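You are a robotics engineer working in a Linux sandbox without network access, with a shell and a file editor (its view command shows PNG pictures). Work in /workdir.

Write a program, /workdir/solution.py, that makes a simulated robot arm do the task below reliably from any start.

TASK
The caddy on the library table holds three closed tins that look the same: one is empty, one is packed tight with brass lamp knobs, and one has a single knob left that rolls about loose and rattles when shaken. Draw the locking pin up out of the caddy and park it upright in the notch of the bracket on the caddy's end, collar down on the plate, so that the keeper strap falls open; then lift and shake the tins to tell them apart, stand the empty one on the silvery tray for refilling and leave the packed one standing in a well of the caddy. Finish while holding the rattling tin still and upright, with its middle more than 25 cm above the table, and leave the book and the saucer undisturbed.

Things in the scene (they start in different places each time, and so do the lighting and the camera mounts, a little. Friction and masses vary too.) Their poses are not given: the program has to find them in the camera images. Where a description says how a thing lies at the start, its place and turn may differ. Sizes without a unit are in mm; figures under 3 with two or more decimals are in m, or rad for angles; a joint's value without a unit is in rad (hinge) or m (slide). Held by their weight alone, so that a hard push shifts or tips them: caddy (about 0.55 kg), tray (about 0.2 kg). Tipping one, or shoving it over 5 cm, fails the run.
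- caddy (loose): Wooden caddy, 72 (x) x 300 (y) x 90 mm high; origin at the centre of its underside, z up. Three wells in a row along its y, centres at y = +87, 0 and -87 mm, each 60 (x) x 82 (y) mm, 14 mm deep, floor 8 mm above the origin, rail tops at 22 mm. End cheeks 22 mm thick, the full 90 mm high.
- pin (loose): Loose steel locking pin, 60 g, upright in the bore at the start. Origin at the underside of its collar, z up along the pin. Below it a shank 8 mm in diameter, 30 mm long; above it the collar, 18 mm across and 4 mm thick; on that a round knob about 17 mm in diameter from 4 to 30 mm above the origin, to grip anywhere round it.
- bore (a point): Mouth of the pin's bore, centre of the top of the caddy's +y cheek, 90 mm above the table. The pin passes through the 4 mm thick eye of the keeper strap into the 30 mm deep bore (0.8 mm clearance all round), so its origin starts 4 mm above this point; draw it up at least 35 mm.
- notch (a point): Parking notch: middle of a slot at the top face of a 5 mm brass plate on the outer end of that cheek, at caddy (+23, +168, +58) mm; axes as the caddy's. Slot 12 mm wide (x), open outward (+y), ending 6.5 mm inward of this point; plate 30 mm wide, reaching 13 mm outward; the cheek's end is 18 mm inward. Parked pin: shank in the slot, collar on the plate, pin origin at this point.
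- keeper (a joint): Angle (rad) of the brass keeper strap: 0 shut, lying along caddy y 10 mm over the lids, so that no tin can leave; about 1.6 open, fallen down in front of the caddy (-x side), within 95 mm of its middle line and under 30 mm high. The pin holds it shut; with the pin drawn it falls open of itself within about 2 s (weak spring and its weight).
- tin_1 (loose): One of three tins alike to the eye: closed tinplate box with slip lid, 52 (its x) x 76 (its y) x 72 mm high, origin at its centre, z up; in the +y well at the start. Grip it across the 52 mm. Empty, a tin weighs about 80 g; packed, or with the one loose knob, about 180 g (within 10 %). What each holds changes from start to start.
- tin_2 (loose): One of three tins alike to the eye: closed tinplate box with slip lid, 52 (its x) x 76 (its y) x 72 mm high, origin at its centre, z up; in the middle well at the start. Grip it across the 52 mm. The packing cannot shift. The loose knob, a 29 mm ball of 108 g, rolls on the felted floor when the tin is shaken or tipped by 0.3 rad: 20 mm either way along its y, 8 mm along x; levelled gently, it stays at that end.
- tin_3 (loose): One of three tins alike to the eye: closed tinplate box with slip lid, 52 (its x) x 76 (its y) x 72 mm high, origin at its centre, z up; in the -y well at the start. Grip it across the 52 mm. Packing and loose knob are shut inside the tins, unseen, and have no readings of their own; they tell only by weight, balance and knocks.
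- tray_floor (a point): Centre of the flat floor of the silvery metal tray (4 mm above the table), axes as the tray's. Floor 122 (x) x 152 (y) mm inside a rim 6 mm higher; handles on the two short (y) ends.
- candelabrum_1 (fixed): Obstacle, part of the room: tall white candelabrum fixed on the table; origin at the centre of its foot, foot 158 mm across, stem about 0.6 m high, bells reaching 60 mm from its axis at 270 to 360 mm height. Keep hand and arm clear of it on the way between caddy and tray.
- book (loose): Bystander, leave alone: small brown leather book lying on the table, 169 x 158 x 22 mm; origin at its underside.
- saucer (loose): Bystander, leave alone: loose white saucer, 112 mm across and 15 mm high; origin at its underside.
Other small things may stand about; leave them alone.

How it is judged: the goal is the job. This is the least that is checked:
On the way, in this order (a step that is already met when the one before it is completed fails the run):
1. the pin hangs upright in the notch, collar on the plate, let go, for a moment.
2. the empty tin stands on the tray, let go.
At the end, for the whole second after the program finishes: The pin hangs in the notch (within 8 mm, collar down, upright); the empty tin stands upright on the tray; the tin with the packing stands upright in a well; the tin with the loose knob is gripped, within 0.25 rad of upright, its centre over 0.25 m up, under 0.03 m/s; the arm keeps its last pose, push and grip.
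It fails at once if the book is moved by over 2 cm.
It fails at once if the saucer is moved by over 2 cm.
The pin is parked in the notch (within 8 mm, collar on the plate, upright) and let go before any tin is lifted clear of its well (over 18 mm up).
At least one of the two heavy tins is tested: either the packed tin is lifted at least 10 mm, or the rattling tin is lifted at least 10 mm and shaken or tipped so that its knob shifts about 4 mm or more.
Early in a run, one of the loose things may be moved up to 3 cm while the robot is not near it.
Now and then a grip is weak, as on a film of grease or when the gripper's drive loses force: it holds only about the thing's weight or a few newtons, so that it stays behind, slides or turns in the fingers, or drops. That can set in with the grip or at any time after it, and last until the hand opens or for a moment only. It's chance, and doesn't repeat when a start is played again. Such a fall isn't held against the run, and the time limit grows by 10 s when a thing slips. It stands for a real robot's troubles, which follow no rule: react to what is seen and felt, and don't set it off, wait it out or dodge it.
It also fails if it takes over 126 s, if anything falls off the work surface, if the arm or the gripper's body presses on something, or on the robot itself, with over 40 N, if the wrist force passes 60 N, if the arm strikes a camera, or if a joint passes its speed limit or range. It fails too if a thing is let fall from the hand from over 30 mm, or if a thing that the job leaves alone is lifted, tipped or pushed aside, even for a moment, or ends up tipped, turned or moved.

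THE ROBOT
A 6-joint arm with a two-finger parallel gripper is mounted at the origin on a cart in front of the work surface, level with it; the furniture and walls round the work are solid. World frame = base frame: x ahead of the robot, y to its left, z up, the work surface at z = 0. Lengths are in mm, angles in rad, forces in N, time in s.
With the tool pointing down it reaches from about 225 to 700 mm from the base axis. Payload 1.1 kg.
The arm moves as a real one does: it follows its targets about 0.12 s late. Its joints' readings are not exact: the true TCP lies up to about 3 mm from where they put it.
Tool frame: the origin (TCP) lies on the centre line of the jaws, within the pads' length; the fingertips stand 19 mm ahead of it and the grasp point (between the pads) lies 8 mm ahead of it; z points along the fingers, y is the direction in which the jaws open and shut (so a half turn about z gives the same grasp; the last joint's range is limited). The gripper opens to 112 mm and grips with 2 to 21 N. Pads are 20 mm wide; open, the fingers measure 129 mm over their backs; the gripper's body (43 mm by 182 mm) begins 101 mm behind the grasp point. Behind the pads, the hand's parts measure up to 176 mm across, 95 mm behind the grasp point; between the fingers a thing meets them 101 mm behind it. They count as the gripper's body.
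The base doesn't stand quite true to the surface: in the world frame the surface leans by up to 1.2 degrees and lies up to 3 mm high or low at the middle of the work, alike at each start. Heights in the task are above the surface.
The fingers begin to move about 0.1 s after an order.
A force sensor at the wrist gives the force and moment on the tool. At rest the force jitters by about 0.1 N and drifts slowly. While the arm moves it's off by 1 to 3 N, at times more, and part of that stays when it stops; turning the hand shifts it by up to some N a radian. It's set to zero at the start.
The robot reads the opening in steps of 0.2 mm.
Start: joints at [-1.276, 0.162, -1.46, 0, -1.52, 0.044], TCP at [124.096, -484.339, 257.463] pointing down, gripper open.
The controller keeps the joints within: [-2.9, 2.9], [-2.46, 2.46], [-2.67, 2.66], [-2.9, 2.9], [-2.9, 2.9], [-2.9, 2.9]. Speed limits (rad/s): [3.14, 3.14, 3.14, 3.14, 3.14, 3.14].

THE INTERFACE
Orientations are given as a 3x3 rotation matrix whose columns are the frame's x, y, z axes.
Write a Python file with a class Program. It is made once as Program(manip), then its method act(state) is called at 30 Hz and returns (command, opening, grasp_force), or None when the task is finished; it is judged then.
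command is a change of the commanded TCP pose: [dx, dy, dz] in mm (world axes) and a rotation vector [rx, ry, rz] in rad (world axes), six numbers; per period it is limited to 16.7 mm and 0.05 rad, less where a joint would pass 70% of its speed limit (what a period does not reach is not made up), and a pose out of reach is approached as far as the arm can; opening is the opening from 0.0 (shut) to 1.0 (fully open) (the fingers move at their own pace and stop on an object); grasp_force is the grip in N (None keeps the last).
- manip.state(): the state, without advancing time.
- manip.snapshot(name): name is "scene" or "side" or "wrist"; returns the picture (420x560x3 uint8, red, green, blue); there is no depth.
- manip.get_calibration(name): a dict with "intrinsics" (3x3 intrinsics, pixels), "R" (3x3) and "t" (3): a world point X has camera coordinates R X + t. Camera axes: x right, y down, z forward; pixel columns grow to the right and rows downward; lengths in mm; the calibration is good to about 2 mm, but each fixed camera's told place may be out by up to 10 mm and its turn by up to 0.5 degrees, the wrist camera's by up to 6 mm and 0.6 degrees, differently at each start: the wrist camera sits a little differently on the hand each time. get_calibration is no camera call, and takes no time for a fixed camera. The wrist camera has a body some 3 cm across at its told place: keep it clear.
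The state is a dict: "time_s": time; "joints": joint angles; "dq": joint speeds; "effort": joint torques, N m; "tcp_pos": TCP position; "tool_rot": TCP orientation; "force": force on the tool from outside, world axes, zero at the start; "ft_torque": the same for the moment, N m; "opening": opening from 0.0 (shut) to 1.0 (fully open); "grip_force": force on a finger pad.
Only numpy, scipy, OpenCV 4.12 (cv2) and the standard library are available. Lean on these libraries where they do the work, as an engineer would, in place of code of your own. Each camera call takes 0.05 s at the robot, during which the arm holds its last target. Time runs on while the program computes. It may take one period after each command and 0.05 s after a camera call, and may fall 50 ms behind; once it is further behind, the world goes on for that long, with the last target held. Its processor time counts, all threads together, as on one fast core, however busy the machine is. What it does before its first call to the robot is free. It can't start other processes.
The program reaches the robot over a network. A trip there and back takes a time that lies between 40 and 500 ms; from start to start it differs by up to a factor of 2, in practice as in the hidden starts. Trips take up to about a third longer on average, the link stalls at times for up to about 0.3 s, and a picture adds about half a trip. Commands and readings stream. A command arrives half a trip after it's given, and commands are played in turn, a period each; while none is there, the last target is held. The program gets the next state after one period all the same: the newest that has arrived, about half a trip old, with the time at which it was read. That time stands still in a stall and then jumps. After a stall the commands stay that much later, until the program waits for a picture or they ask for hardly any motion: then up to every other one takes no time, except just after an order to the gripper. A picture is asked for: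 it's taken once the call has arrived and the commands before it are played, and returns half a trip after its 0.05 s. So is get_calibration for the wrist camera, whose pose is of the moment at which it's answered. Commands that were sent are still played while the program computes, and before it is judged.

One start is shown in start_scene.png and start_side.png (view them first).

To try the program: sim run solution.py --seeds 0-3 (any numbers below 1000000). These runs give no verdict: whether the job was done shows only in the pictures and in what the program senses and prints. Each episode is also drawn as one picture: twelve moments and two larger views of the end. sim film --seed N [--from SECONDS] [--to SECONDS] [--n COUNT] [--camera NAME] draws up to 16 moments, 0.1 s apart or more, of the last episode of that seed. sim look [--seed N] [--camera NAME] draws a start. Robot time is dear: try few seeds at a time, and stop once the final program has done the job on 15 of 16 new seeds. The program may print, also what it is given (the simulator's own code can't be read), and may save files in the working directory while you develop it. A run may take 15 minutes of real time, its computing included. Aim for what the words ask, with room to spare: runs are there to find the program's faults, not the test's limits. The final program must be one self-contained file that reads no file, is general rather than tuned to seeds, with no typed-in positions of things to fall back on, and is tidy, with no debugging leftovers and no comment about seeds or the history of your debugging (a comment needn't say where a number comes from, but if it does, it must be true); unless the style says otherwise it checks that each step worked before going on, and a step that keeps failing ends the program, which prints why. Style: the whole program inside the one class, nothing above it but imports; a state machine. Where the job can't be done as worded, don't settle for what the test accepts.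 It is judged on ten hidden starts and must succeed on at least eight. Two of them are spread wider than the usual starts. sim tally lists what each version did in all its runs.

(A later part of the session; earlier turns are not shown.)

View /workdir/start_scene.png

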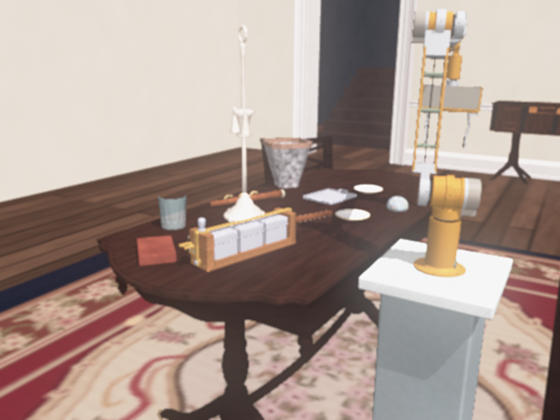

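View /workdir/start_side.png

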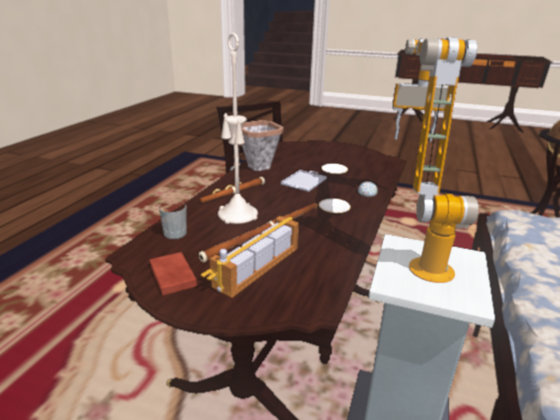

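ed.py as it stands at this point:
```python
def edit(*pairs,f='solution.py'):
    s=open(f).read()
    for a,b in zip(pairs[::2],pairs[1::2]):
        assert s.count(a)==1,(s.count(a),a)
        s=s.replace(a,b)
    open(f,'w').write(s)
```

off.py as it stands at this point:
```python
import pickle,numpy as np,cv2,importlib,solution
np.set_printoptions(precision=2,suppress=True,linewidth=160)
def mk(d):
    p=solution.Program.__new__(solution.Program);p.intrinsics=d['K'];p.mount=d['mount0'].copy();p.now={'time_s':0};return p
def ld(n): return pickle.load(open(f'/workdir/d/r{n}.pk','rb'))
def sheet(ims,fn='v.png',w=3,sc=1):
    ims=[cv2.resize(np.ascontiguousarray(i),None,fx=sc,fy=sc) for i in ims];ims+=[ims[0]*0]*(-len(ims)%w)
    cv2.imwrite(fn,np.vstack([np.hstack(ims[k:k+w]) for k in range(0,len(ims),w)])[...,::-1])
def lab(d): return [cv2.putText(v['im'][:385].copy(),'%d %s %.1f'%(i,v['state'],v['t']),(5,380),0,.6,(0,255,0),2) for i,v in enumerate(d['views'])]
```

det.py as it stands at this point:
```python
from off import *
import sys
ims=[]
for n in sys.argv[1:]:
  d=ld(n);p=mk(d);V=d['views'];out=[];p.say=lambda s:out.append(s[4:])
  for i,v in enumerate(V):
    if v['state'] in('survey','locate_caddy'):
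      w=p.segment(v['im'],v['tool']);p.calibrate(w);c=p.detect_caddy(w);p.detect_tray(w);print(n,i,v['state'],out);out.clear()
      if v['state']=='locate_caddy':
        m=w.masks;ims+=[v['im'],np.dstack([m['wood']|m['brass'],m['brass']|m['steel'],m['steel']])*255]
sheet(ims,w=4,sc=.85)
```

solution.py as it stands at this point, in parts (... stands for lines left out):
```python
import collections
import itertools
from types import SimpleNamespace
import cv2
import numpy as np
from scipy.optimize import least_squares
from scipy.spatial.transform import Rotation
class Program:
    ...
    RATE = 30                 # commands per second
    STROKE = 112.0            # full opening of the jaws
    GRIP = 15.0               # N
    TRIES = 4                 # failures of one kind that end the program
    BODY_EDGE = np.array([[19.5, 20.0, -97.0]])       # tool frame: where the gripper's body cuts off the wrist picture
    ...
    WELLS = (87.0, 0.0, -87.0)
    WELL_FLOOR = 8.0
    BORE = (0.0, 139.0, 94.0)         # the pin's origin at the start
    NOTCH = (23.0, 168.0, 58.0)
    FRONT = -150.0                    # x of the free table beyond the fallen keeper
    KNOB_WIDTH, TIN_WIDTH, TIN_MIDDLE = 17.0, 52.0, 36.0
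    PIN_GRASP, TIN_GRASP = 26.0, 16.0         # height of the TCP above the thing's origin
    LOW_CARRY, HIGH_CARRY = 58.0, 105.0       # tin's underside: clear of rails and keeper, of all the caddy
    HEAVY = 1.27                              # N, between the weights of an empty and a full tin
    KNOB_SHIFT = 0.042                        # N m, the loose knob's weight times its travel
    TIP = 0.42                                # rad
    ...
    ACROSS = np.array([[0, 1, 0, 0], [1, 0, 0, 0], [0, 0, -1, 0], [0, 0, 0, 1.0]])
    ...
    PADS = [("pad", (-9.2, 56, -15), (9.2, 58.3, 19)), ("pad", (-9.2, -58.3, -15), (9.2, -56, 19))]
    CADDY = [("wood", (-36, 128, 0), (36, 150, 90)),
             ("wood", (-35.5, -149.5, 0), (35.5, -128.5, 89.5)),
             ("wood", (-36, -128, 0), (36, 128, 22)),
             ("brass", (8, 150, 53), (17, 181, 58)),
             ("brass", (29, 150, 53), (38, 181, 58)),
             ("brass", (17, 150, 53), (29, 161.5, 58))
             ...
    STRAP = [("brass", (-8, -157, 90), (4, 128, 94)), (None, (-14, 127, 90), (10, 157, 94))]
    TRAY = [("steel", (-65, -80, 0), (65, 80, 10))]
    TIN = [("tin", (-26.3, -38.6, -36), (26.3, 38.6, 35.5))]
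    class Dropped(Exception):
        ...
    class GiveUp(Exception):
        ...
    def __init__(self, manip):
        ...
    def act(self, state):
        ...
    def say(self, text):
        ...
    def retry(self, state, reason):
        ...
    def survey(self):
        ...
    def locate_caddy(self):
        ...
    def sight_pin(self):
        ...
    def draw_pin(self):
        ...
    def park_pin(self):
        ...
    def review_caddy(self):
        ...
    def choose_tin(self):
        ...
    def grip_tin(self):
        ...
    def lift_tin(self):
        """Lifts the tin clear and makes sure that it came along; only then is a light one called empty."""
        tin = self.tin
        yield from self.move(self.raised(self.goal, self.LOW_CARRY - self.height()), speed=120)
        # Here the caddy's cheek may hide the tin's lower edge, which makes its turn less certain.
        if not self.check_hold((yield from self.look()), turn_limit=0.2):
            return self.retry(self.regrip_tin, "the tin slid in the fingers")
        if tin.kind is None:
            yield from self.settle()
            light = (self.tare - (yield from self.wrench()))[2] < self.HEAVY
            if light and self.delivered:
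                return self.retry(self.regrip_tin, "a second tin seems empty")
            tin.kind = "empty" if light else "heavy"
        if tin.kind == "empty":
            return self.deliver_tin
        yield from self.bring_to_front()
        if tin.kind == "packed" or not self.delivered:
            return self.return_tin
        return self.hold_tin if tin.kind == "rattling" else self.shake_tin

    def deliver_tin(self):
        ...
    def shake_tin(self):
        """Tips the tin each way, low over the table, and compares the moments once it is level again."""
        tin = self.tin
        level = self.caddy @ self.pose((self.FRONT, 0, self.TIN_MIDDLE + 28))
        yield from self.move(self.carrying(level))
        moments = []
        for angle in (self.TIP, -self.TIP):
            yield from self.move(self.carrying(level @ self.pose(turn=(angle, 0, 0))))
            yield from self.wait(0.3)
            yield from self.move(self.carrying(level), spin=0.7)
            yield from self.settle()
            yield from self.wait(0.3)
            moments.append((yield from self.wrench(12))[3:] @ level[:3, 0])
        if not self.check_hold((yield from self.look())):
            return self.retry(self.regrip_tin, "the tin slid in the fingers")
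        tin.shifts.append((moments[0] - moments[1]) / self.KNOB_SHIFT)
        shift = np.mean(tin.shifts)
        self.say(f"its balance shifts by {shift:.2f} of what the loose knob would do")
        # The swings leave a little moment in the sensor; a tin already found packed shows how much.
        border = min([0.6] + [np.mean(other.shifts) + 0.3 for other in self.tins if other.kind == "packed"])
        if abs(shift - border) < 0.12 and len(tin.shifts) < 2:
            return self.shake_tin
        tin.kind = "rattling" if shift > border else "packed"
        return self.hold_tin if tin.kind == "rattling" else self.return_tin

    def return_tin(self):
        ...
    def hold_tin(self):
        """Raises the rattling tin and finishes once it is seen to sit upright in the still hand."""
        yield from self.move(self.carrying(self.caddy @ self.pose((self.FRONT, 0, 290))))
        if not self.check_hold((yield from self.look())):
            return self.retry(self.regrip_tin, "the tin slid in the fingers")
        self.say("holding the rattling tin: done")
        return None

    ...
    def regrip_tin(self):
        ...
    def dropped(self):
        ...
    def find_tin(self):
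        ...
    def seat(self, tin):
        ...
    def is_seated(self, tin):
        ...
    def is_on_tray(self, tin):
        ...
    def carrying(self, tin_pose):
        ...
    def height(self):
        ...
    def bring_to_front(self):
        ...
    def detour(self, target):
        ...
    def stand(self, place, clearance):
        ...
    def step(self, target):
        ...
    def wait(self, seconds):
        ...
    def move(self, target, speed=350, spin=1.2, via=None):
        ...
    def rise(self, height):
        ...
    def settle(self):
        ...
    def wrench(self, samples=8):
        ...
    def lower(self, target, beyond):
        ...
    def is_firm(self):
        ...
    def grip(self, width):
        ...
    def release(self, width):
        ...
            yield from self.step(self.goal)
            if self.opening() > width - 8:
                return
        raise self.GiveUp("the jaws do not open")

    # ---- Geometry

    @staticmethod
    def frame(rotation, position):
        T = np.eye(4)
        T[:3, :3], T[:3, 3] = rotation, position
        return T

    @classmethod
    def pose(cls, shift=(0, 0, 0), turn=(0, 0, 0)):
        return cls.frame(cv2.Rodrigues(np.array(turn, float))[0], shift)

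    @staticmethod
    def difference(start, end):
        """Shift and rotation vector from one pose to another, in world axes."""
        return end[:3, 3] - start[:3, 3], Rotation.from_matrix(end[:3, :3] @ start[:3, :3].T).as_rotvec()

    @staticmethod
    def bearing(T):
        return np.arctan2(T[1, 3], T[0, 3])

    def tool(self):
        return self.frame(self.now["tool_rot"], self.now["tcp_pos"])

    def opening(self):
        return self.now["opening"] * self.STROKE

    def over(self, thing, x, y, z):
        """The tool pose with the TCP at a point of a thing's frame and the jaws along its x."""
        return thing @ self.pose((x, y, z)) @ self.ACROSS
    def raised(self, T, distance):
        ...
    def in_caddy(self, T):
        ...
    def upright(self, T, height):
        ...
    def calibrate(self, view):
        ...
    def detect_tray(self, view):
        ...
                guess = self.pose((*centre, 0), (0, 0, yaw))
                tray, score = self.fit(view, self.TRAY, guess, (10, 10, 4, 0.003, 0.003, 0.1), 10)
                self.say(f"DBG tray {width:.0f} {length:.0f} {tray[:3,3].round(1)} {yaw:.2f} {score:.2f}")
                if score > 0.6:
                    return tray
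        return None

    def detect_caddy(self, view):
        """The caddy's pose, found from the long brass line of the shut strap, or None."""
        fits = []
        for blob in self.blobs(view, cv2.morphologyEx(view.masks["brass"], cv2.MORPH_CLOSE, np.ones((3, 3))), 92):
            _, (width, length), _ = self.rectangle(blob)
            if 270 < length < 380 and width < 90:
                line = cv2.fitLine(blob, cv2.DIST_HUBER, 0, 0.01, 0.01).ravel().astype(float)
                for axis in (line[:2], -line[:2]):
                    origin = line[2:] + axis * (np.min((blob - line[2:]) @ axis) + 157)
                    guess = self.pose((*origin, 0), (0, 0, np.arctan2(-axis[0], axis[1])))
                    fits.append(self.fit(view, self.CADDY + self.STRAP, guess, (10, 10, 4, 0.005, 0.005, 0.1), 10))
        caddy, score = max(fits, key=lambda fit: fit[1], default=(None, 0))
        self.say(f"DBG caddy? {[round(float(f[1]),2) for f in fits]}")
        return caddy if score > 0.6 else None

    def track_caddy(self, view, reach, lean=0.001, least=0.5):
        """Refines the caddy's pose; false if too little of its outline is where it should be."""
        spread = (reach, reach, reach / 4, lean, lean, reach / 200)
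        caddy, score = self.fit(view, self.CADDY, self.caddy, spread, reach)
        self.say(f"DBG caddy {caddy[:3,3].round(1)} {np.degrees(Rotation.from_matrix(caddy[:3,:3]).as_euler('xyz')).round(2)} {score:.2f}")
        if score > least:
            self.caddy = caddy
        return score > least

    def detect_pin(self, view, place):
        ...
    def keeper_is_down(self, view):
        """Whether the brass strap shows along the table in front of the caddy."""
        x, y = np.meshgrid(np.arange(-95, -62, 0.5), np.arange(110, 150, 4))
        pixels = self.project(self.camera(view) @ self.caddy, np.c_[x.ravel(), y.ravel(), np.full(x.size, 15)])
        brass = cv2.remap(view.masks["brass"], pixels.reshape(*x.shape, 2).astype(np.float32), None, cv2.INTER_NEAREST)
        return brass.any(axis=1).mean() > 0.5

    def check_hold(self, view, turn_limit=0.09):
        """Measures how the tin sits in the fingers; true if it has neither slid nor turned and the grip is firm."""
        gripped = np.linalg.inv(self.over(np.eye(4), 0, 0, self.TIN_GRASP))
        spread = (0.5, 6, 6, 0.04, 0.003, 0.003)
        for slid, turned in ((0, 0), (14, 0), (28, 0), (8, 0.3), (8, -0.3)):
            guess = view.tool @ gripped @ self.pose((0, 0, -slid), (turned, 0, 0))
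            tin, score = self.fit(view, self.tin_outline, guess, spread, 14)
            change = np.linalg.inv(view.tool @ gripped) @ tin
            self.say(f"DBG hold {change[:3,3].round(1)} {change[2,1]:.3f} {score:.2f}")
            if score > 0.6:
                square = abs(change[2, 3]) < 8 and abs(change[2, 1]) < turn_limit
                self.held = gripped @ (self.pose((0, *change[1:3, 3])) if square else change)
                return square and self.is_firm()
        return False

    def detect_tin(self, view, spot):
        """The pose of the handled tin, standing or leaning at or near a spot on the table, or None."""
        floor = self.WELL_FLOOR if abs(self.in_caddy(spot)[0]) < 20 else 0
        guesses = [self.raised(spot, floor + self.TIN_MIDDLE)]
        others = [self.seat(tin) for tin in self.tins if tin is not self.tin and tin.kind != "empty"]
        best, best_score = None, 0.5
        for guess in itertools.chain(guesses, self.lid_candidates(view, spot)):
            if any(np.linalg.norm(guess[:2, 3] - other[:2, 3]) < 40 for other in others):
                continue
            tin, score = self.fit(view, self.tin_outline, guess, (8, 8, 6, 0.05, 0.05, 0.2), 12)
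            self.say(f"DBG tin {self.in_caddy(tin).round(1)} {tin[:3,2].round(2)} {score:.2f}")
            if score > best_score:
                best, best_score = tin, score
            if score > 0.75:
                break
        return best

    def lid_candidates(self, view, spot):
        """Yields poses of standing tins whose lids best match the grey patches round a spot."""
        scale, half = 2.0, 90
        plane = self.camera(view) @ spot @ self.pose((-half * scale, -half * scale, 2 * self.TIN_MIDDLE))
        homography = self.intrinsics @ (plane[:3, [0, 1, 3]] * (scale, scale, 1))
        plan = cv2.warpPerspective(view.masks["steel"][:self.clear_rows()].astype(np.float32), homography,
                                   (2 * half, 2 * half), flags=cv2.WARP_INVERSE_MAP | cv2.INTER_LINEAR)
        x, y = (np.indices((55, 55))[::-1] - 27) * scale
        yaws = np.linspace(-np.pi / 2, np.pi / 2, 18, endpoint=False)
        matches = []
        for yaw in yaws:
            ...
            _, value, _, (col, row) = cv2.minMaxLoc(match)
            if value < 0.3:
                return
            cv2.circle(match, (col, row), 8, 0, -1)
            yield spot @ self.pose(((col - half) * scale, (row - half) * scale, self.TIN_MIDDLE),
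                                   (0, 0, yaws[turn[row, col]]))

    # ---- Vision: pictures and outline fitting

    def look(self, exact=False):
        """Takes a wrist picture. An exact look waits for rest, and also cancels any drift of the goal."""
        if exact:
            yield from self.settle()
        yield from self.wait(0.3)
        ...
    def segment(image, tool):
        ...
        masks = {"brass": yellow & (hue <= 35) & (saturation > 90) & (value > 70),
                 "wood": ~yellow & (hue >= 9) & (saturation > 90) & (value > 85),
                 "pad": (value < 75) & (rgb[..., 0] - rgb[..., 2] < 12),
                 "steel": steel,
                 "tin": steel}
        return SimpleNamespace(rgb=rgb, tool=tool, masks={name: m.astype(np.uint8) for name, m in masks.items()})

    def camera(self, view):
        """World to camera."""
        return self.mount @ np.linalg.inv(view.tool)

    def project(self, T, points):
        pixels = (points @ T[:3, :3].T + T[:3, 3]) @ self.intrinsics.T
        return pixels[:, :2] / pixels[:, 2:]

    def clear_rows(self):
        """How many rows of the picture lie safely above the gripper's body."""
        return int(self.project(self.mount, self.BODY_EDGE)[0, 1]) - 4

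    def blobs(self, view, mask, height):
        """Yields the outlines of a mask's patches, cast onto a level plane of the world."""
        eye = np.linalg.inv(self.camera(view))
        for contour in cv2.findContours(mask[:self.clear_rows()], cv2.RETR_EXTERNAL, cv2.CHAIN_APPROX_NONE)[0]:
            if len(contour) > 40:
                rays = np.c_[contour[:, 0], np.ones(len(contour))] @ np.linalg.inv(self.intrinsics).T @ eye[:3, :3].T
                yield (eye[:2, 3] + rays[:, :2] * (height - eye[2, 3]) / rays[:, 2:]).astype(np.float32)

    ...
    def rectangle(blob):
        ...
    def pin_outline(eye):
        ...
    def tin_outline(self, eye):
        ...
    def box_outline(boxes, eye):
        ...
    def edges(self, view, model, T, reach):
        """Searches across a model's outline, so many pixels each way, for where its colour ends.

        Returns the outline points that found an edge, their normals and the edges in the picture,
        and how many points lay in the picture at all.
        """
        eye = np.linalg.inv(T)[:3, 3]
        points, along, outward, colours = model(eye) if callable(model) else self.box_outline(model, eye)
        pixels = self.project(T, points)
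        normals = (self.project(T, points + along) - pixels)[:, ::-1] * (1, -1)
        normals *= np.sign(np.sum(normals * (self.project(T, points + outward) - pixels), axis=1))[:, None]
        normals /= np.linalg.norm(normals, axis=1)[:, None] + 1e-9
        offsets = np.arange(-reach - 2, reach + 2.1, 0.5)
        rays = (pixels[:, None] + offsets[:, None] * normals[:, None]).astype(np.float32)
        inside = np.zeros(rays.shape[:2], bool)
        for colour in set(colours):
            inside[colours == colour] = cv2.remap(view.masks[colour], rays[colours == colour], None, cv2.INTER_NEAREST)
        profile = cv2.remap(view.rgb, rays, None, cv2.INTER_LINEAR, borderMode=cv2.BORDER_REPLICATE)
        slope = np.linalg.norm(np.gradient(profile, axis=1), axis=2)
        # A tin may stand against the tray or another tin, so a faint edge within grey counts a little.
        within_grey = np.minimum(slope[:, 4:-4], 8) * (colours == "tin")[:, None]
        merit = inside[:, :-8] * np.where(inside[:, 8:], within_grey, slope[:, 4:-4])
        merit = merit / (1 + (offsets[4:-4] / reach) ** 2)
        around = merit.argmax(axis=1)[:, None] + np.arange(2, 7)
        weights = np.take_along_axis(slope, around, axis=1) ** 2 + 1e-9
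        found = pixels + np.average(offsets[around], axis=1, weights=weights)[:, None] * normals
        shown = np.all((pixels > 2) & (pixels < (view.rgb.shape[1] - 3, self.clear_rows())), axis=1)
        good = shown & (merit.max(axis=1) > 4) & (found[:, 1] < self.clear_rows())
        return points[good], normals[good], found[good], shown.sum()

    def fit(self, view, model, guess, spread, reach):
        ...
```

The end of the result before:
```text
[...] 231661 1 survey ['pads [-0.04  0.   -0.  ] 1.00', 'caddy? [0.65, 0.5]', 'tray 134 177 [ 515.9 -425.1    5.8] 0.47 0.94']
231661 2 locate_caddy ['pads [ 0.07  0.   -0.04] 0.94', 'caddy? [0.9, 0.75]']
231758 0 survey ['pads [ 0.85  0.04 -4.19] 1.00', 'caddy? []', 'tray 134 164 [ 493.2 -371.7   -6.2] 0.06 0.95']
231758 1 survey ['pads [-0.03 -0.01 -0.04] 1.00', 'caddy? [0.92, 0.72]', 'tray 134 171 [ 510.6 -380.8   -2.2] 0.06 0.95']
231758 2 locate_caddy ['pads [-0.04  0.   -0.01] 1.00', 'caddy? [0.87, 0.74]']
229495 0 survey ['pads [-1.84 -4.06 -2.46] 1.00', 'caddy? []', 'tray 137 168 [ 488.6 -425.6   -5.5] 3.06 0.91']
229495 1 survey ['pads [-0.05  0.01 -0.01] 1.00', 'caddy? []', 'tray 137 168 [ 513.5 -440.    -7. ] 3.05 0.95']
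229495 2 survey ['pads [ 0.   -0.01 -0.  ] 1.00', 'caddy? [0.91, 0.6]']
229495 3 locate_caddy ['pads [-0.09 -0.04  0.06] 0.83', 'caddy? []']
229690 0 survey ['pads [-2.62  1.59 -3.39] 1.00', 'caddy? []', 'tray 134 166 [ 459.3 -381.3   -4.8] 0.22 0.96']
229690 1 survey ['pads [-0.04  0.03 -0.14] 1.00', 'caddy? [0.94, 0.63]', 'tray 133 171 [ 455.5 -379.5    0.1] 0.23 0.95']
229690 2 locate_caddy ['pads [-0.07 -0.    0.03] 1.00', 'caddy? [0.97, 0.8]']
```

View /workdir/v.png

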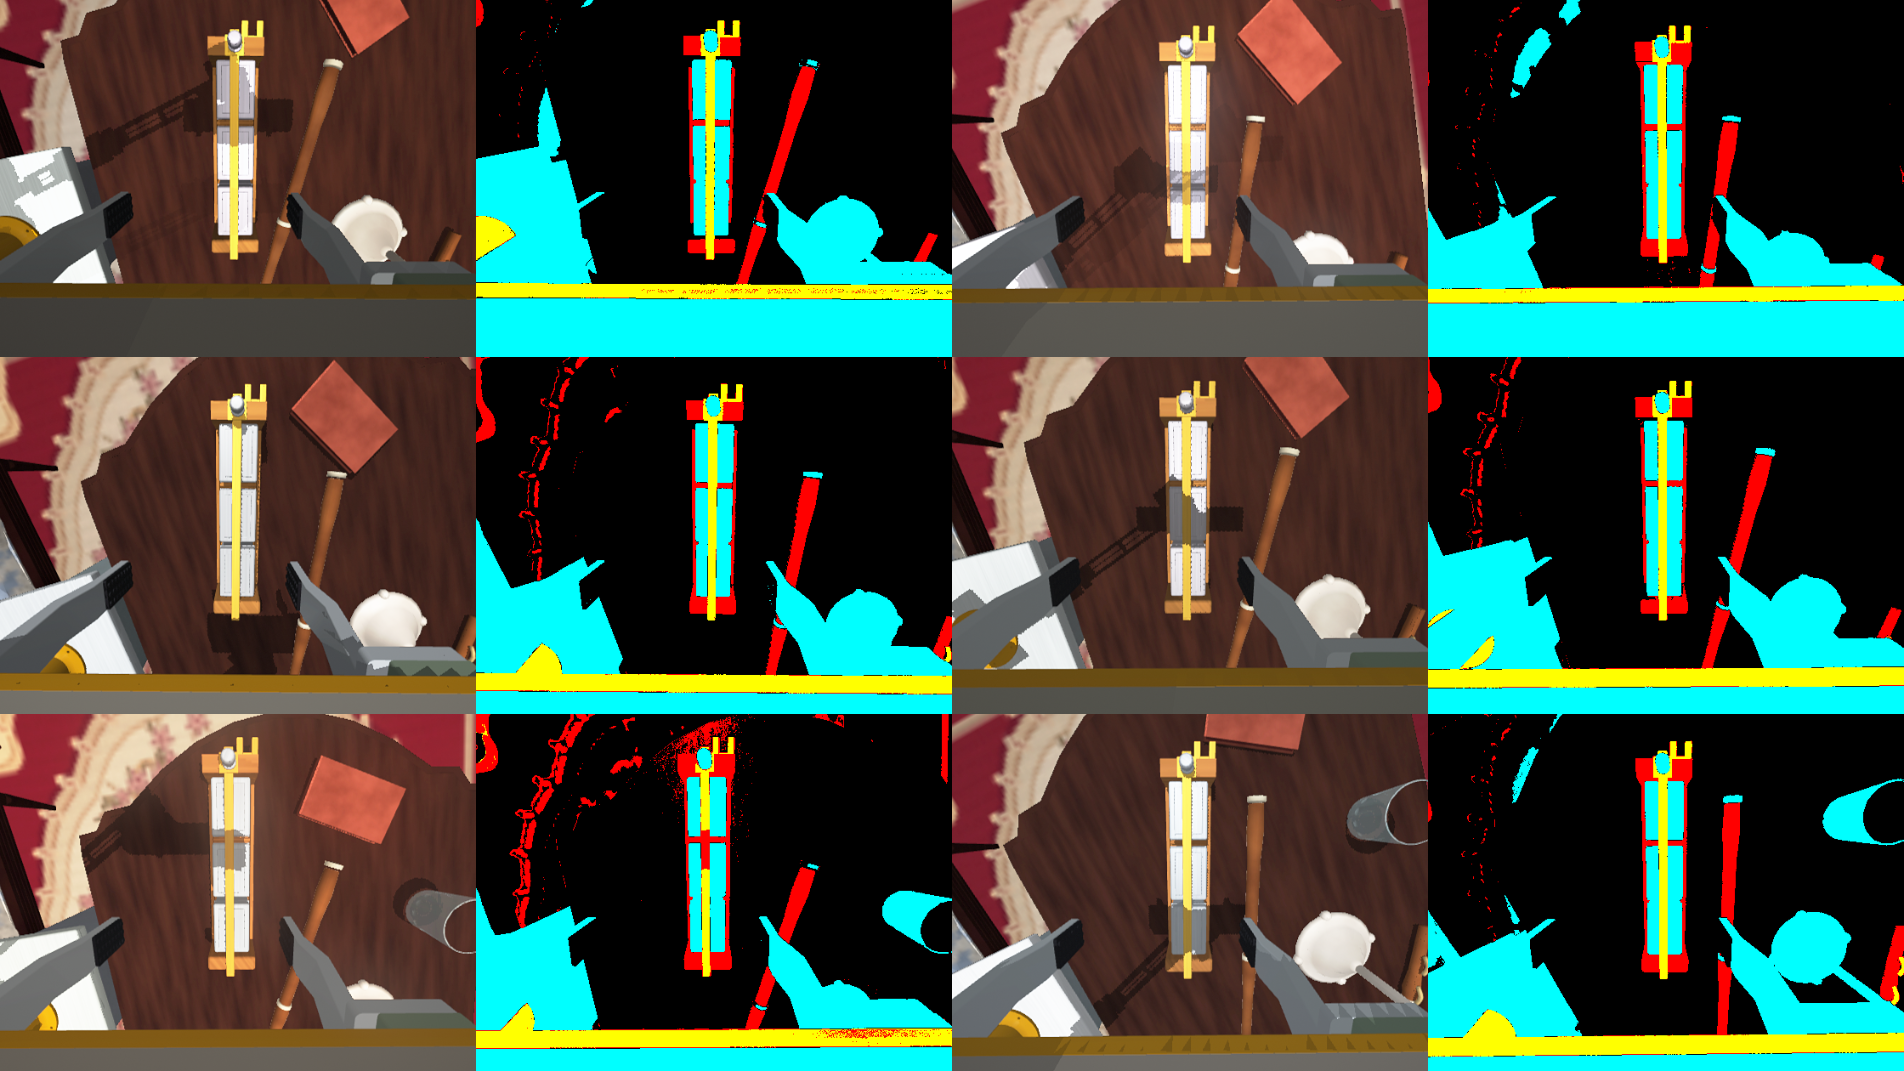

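```bash
cd /workdir; python3 - <<'E'
from ed import edit
s=open('solution.py').read()
s=s.replace('("wood",','("warm",').replace('("brass",','("warm",')
a=s.index('    def detect_caddy');b=s.index('    def track_caddy')
s=s[:a]+'''    def detect_caddy(self, view):
        """The pose of a row of grey lids between wooden cheeks, wholly in view, or None. Its front faces the base."""
        def pattern(x, y):
            x, y = np.abs(x), np.abs(y)
            lids, cheeks = (x > 8) & (x < 26) & (y < 122), (x < 36) & (y > 128) & (y < 150)
            return cheeks / cheeks.sum() - lids / lids.sum()

        picture = view.masks["warm"].astype(np.float32) - view.masks["steel"]
        below = self.pose((*np.linalg.inv(self.camera(view))[:2, 3], 0))
        for guess in self.matches(view, picture, below, height=85, extent=480, pattern=pattern, size=160, count=3):
            if guess[:2, 0] @ guess[:2, 3] < 0:
                guess = guess @ self.pose(turn=(0, 0, np.pi))
            caddy, score = self.fit(view, self.CADDY + self.STRAP, guess, (12, 12, 4, 0.005, 0.005, 0.1), 14)
            ends = self.project(self.camera(view) @ caddy, np.array([[0, -150, 90], [0, 150, 90]]))
            self.say(f"DBG caddy? {guess[:2,3].round()} {caddy[:3,3].round()} {score:.2f}")
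            if score > 0.6 and self.in_picture(view, ends).all():
                return caddy
        return None

'''+s[b:]
a=s.index('    def detect_tin');b=s.index('    # ---- Vision: pictures')
s=s[:a]+'''    def detect_tin(self, view, spot):
        """The pose of the handled tin, standing or leaning at or near a spot on the table, or None."""
        def pattern(x, y):
            outside = np.maximum(np.abs(x) - 26, np.abs(y) - 38)
            lid, ring = outside < 0, (outside > 0) & (outside < 8)
            return lid / lid.sum() - ring / ring.sum()

        lids = self.matches(view, view.masks["steel"], spot, height=72, extent=180, pattern=pattern, size=56, count=12)
        others = [self.seat(tin) for tin in self.tins if tin is not self.tin and tin.kind != "empty"]
        best, best_score = None, 0.6
        for foot in itertools.chain([spot], lids):
            if any(np.linalg.norm(foot[:2, 3] - other[:2, 3]) < 40 for other in others):
                continue
            guess = self.raised(foot, self.TIN_MIDDLE + self.WELL_FLOOR * (abs(self.in_caddy(foot)[0]) < 30))
            tin, score = self.fit(view, self.tin_outline, guess, (8, 8, 6, 0.05, 0.05, 0.2), 12)
            self.say(f"DBG tin {self.in_caddy(tin).round(1)} {tin[:3,2].round(2)} {score:.2f}")
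            if score > best_score:
                best, best_score = tin, score
            if score > 0.85:
                break
        return best

'''+s[b:]
a=s.index('    @staticmethod\n    def segment');b=s.index('    def camera(')
s=s[:a]+'''    @staticmethod
    def segment(image, tool):
        """Sorts the pixels by material; "warm" is the caddy's wood and brass."""
        hue, saturation, value = cv2.split(cv2.cvtColor(image, cv2.COLOR_RGB2HSV))
        rgb = image.astype(np.float32)
        steel = (saturation < 48) & (value > 45)
        masks = {"warm": (hue >= 10) & (hue <= 35) & (saturation > 80) & (value > 65),
                 "pad": (value < 75) & (rgb[..., 0] - rgb[..., 2] < 12),
                 "steel": steel,
                 "tin": steel}
        return SimpleNamespace(rgb=rgb, tool=tool, masks={name: m.astype(np.uint8) for name, m in masks.items()})

'''+s[b:]
open('solution.py','w').write(s)
edit('''    def blobs(self''','''    def in_picture(self, view, pixels):
        return np.all((pixels > 2) & (pixels < (view.rgb.shape[1] - 3, self.clear_rows())), axis=1)

    def matches(self, view, picture, origin, height, extent, pattern, size, count):
        """Yields the poses in origin's plane, best first, where a pattern matches the picture seen from above.

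        The pattern gives weights for points x, y within size of its middle and is alike after a half
        turn. It is sought at a height above the plane, within extent of the origin.
        """
        cell = extent / 100
        corner = self.camera(view) @ origin @ self.pose((-extent, -extent, height))
        homography = self.intrinsics @ (corner[:3, [0, 1, 3]] * (cell, cell, 1))
        plan = cv2.warpPerspective(picture[:self.clear_rows()].astype(np.float32), homography, (201, 201),
                                   flags=cv2.WARP_INVERSE_MAP | cv2.INTER_LINEAR)
        x, y = np.meshgrid(*2 * [np.arange(-int(size / cell), int(size / cell) + 1) * cell])
        yaws = np.linspace(-np.pi / 2, np.pi / 2, 30, endpoint=False)
        responses = np.array([cv2.filter2D(plan, -1, pattern(x * c + y * s, y * c - x * s), borderType=cv2.BORDER_CONSTANT)
                              for c, s in zip(np.cos(yaws), np.sin(yaws))])
        best = responses.max(axis=0)
        for _ in range(count):
            _, response, _, (column, row) = cv2.minMaxLoc(best)
            if response < 0.3:
                return
            cv2.circle(best, (column, row), 8, 0, -1)
            yaw = yaws[responses[:, row, column].argmax()]
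            yield origin @ self.pose((column * cell - extent, row * cell - extent, 0), (0, 0, yaw))

    def blobs(self''',
'''        shown = np.all((pixels > 2) & (pixels < (view.rgb.shape[1] - 3, self.clear_rows())), axis=1)
        good = shown & (merit.max(axis=1) > 4) & (found[:, 1] < self.clear_rows())''','''        shown = self.in_picture(view, pixels)
        good = shown & self.in_picture(view, found) & (merit.max(axis=1) > 4)''',
'view.masks["brass"], pixels','view.masks["warm"], pixels',
'''        # Here the caddy's cheek may hide the tin's lower edge, which makes its turn less certain.
        if not self.check_hold((yield from self.look()), turn_limit=0.2):''','''        if not self.check_hold((yield from self.look())):''',
)
s=open('solution.py').read()
a=s.index('    def check_hold');b=s.index('    def detect_tin')
s=s[:a]+'''    def check_hold(self, view):
        """Measures how the tin sits in the fingers; true if it has neither slid nor turned and the grip is firm."""
        gripped = np.linalg.inv(self.over(np.eye(4), 0, 0, self.TIN_GRASP))
        best, best_score = None, 0.6
        for slid, turned in itertools.product((0, 14, 28), (0, 0.2, -0.2, 0.4, -0.4)):
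            guess = view.tool @ gripped @ self.pose((0, 0, 8 - slid), (turned, 0, 0)) @ self.pose((0, 0, -8))
            tin, score = self.fit(view, self.tin_outline, guess, (0.5, 6, 6, 0.04, 0.003, 0.003), 14)
            if score > best_score:
                best, best_score = tin, score
            if score > 0.85:
                break
        if best is None:
            return False
        change = np.linalg.inv(view.tool @ gripped) @ best
        self.say(f"DBG hold {change[:3,3].round(1)} {change[2,1]:.3f} {best_score:.2f}")
        square = abs(change[2, 3]) < 8 and abs(change[2, 1]) < 0.1
        foot = change @ (0, 0, -self.TIN_MIDDLE, 1)
        self.held = gripped @ (self.pose((0, foot[1], change[2, 3])) if square else change)
        return square and self.is_firm()

'''+s[b:]
open('solution.py','w').write(s)
E
sed -i "s/np.dstack(\[m\['wood'\]|m\['brass'\],m\['brass'\]|m\['steel'\],m\['steel'\]\])/np.dstack([m['warm'],m['pad'],m['steel']])/" det.py
time python3 det.py 231700 231787 231661 231758 229495 229690 | sed "s/'pads[^']*', //"
python3 - <<'E'
from off import *
import time
from types import SimpleNamespace as N
for n in (231700,231787,231661,231758,229495,229690):
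  d=ld(n);p=mk(d);out=[];p.say=lambda s:out.append(s[4:]);p.tins=[];p.tin=None
  for i,v in enumerate(d['views']):
    p.mount=v['mount'];p.caddy=v['caddy'];w=p.segment(v['im'],v['tool']);t=time.time()
    if v['state']=='sight_pin': p.track_caddy(w,8);p.detect_pin(w,p.NOTCH);p.detect_pin(w,p.BORE);out.append(p.keeper_is_down(w))
    if v['state']=='park_pin': p.track_caddy(w,4,least=.2)
    if v['state']=='find_tin': p.detect_tin(w,p.upright(v['tool']@p.ACROSS@p.pose((20,30,0)),0))
    if out: print(n,i,v['state'],out,round(time.time()-t,2));out.clear()
E
```

View /workdir/v.png

```text
231700 0 survey ['caddy? [ 577. -137.] [ 587. -145.   -1.] 0.07', 'caddy? [ 597. -103.] [ 595. -113.   -2.] 0.06', 'caddy? [438.  93.] [444. 101.  -7.] 0.48', 'tray 133 168 [ 437.1 -398.7   -3.7] 0.43 0.96']
231700 1 survey ['caddy? [441.  98.] [445. 100.  -8.] 0.81', 'tray 134 173 [ 434.6 -395.9    4.9] 0.43 0.95']
231700 2 locate_caddy ['caddy? [440.  98.] [441.  98.  -5.] 0.82']
231787 0 survey ['caddy? [ 588. -106.] [ 595. -111.   -0.] 0.03', 'caddy? [ 573. -145.] [ 583. -153.   -3.] 0.06', 'caddy? [540. -87.] [536. -83.   0.] 0.03', 'tray 133 168 [ 433.2 -413.8   -5.2] 0.27 0.95']
231787 1 survey ['caddy? [487. 173.] [496. 185. -10.] 0.80', 'tray 133 174 [ 430.4 -412.     3.1] 0.27 0.92']
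231787 2 locate_caddy ['caddy? [492. 180.] [492. 180.  -6.] 0.89']
231661 0 survey ['caddy? [ 589. -109.] [ 591. -108.    1.] 0.03', 'caddy? [ 574. -148.] [ 583. -155.   -2.] 0.05', 'caddy? [ 229. -301.] [ 230. -298.   -2.] 0.08', 'tray 133 169 [ 503.3 -438.3   -4.8] 0.47 0.92']
231661 1 survey ['caddy? [441. 174.] [447. 191.  -6.] 0.73', 'tray 134 177 [ 515.9 -425.1    5.8] 0.47 0.94']
231661 2 locate_caddy ['caddy? [448. 187.] [448. 188.  -6.] 0.90']
231758 0 survey ['caddy? [ 590. -103.] [ 596. -111.    0.] 0.05', 'caddy? [ 576. -142.] [ 586. -149.   -2.] 0.06', 'caddy? [336. 117.] [328. 106.  -1.] 0.17', 'tray 134 164 [ 493.2 -371.7   -6.2] 0.06 0.95']
231758 1 survey ['caddy? [437. 144.] [439. 151.  -6.] 0.88', 'tray 134 171 [ 510.6 -380.8   -2.2] 0.06 0.95']
231758 2 locate_caddy ['caddy? [435. 149.] [437. 147.  -6.] 0.90']
229495 0 survey ['caddy? [ 589. -108.] [ 592. -113.    0.] 0.04', 'caddy? [ 575. -147.] [ 584. -152.   -4.] 0.06', 'caddy? [ 128. -185.] [ 136. -178.   -2.] 0.06', 'tray 137 168 [ 488.8 -425.6   -5.7] 3.06 0.90']
229495 1 survey ['caddy? [449. 221.] [451. 228.  -4.] 0.87', 'caddy? [ 607. -100.] [ 598. -112.   -1.] 0.06', 'caddy? [ 501. -364.] [ 501. -364.    0.] 0.00', 'tray 137 168 [ 513.5 -440.    -7. ] 3.05 0.95']
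229495 2 survey ['caddy? [449. 224.] [451. 226.  -9.] 0.84']
229495 3 locate_caddy ['caddy? [445. 224.] [448. 225.  -7.] 0.90']
229690 0 survey ['caddy? [ 593. -104.] [ 603. -101.    2.] 0.05', 'caddy? [ 579. -143.] [ 587. -149.   -2.] 0.07', 'caddy? [531. -90.] [527. -98.  -0.] 0.05', 'tray 134 166 [ 459.3 -381.3   -4.8] 0.22 0.96']
229690 1 survey ['caddy? [469. 140.] [473. 150.  -6.] 0.89', 'tray 133 171 [ 455.5 -379.5    0.1] 0.23 0.95']
229690 2 locate_caddy ['caddy? [471. 146.] [469. 146.  -6.] 0.90']
231700 3 sight_pin ['caddy [440.7  96.6  -4.6] [ -0.98   0.26 -11.43] 0.75', 'knob [ 0. -0.  0.] 0.00', 'knob [-1.9  0.4  0.3] 0.94', np.False_] 0.03
231700 4 park_pin ['caddy [441.2  96.4  -5.3] [ -0.99   0.26 -11.27] 0.34'] 0.01
231700 5 sight_pin ['caddy [440.7  96.4  -4.4] [ -0.99   0.27 -11.41] 0.76', 'knob [1.2 1.8 0.5] 1.00', 'knob [ 0.  0. -0.] 0.00', np.True_] 0.03
231700 9 find_tin ['tin [  62.6 -478.3   48.1] [0.07 0.03 1.  ] 0.97'] 0.01
231700 14 find_tin ['tin [ 1.5 87.5 45.1] [0.   0.02 1.  ] 1.00'] 0.01
231787 3 sight_pin ['caddy [492.9 181.2  -5.9] [ -1.06   0.36 -19.27] 0.71', 'knob [-0.  0.  0.] 0.00', 'knob [-2.2  1.   0.2] 0.92', np.False_] 0.03
231787 4 park_pin ['caddy [493.7 181.3  -6.8] [ -1.06   0.36 -19.06] 0.35'] 0.01
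231787 5 sight_pin ['caddy [493.1 181.4  -5.4] [ -1.06   0.35 -19.24] 0.77', 'knob [0.7 2.2 0.2] 1.00', 'knob [ 0.  0. -0.] 0.00', np.True_] 0.03
231787 9 find_tin ['tin [ 149.3 -588.    43.1] [0.07 0.04 1.  ] 0.97'] 0.02
231787 14 find_tin ['tin [ 0.9 87.5 43.3] [0.   0.01 1.  ] 1.00'] 0.01
231661 3 sight_pin ['caddy [446.7 189.7  -6.1] [ -0.91  -0.13 -18.01] 0.80', 'knob [-0.  0.  0.] 0.00', 'knob [-2.4  0.9 -0.1] 0.94', np.False_] 0.03
231661 4 park_pin ['caddy [446.8 189.2  -6.5] [ -0.92  -0.13 -17.94] 0.36'] 0.01
231661 5 sight_pin ['caddy [446.9 189.5  -6. ] [ -0.94  -0.13 -18.03] 0.83', 'knob [ 0.9  2.5 -0.2] 1.00', 'knob [-0.  0.  0.] 0.00', np.True_] 0.03
231661 9 find_tin ['tin [ 253.  -564.9   39.7] [-0.09 -0.01  1.  ] 0.97'] 0.01
231661 14 find_tin ['tin [ 1.6  3.3 44.8] [-0.01 -0.02  1.  ] 1.00'] 0.01
231758 3 sight_pin ['caddy [437.1 147.1  -5.4] [ -1.18   0.41 -14.08] 0.78', 'knob [-0.  0.  0.] 0.00', 'knob [-2.   0.1  0.6] 0.89', np.False_] 0.03
231758 4 park_pin ['caddy [437.3 146.3  -5.6] [ -1.19   0.4  -13.78] 0.31'] 0.01
231758 5 sight_pin ['caddy [437.  146.6  -5.5] [ -1.21   0.4  -13.96] 0.79', 'knob [0.5 1.5 0.5] 1.00', 'knob [0. 0. 0.] 0.00', np.True_] 0.03
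231758 9 find_tin ['tin [ 190.8 -494.7   45.1] [0.06 0.04 1.  ] 0.80', 'tin [  96.4 -671.7   36. ] [0.01 0.02 1.  ] 0.00', 'tin [  49.8 -473.2   36. ] [0.01 0.02 1.  ] 0.00', 'tin [  40.7 -443.9   36. ] [0.01 0.02 1.  ] 0.00', 'tin [ 112.6 -608.    34.8] [0.02 0.01 1.  ] 0.27', 'tin [  27.4 -457.7   35.9] [0.02 0.01 1.  ] 0.39', 'tin [ 105.2 -643.7   34.3] [0.01 0.01 1.  ] 0.19', 'tin [ 218.6 -459.9   39.8] [0.02 0.02 1.  ] 0.55', 'tin [  96.2 -652.9   36. ] [0.01 0.02 1.  ] 0.00', 'tin [ 167.4 -473.8   32.2] [0.04 0.04 1.  ] 0.58', 'tin [ 232.7 -506.    41.7] [0.01 0.02 1.  ] 0.64', 'tin [ 175.9 -456.4   31.9] [ 0.01 -0.03  1.  ] 0.61', 'tin [ 129.5 -614.3   36. ] [0.01 0.02 1.  ] 0.00'] 0.22
231758 14 find_tin ['tin [-0.1 90.1 44. ] [0. 0. 1.] 0.98'] 0.01
229495 4 sight_pin ['caddy [449.7 225.6  -6.7] [-0.99  0.67 -9.59] 0.79', 'knob [ 0.  0. -0.] 0.00', 'knob [-2.1  0.2  0.5] 0.94', np.False_] 0.03
229495 5 park_pin ['caddy [450.8 224.7  -7.1] [-1.    0.67 -9.31] 0.44'] 0.01
229495 6 sight_pin ['caddy [450.  225.1  -6.6] [-1.02  0.66 -9.62] 0.80', 'knob [0.3 1.8 0.2] 1.00', 'knob [0. 0. 0.] 0.00', np.True_] 0.03
229495 10 find_tin ['tin [ 163.  -640.4   45.4] [0.08 0.04 1.  ] 0.97'] 0.01
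229495 17 find_tin ['tin [ 1.1  0.9 43.4] [ 0.   -0.01  1.  ] 1.00'] 0.01
229495 22 find_tin ['tin [  1.5 -86.   43.7] [ 0.01 -0.    1.  ] 1.00'] 0.01
229690 3 sight_pin ['caddy [470.8 145.7  -5.3] [ -1.05   0.51 -25.83] 0.79', 'knob [ 0. -0.  0.] 0.00', 'knob [-2.1  0.4  0.5] 0.94', np.False_] 0.03
229690 4 park_pin ['caddy [470.1 145.5  -5.8] [ -1.06   0.5  -25.64] 0.32'] 0.01
229690 5 sight_pin ['caddy [470.2 145.5  -4.9] [ -1.07   0.5  -25.61] 0.82', 'knob [0.1 1.8 0.5] 1.00', 'knob [0. 0. 0.] 0.00', np.True_] 0.03
229690 9 find_tin ['tin [  0.3 -86.7  42.2] [ 0.   -0.01  1.  ] 1.00'] 0.01
229690 12 find_tin ['tin [ 219.8 -497.2   46.6] [0.06 0.03 1.  ] 0.88'] 0.01
229690 19 find_tin ['tin [ 0.2 88.4 43. ] [-0.   -0.01  1.  ] 1.00'] 0.01

real	0m3.116s
user	0m3.602s
sys	0m0.141s
```

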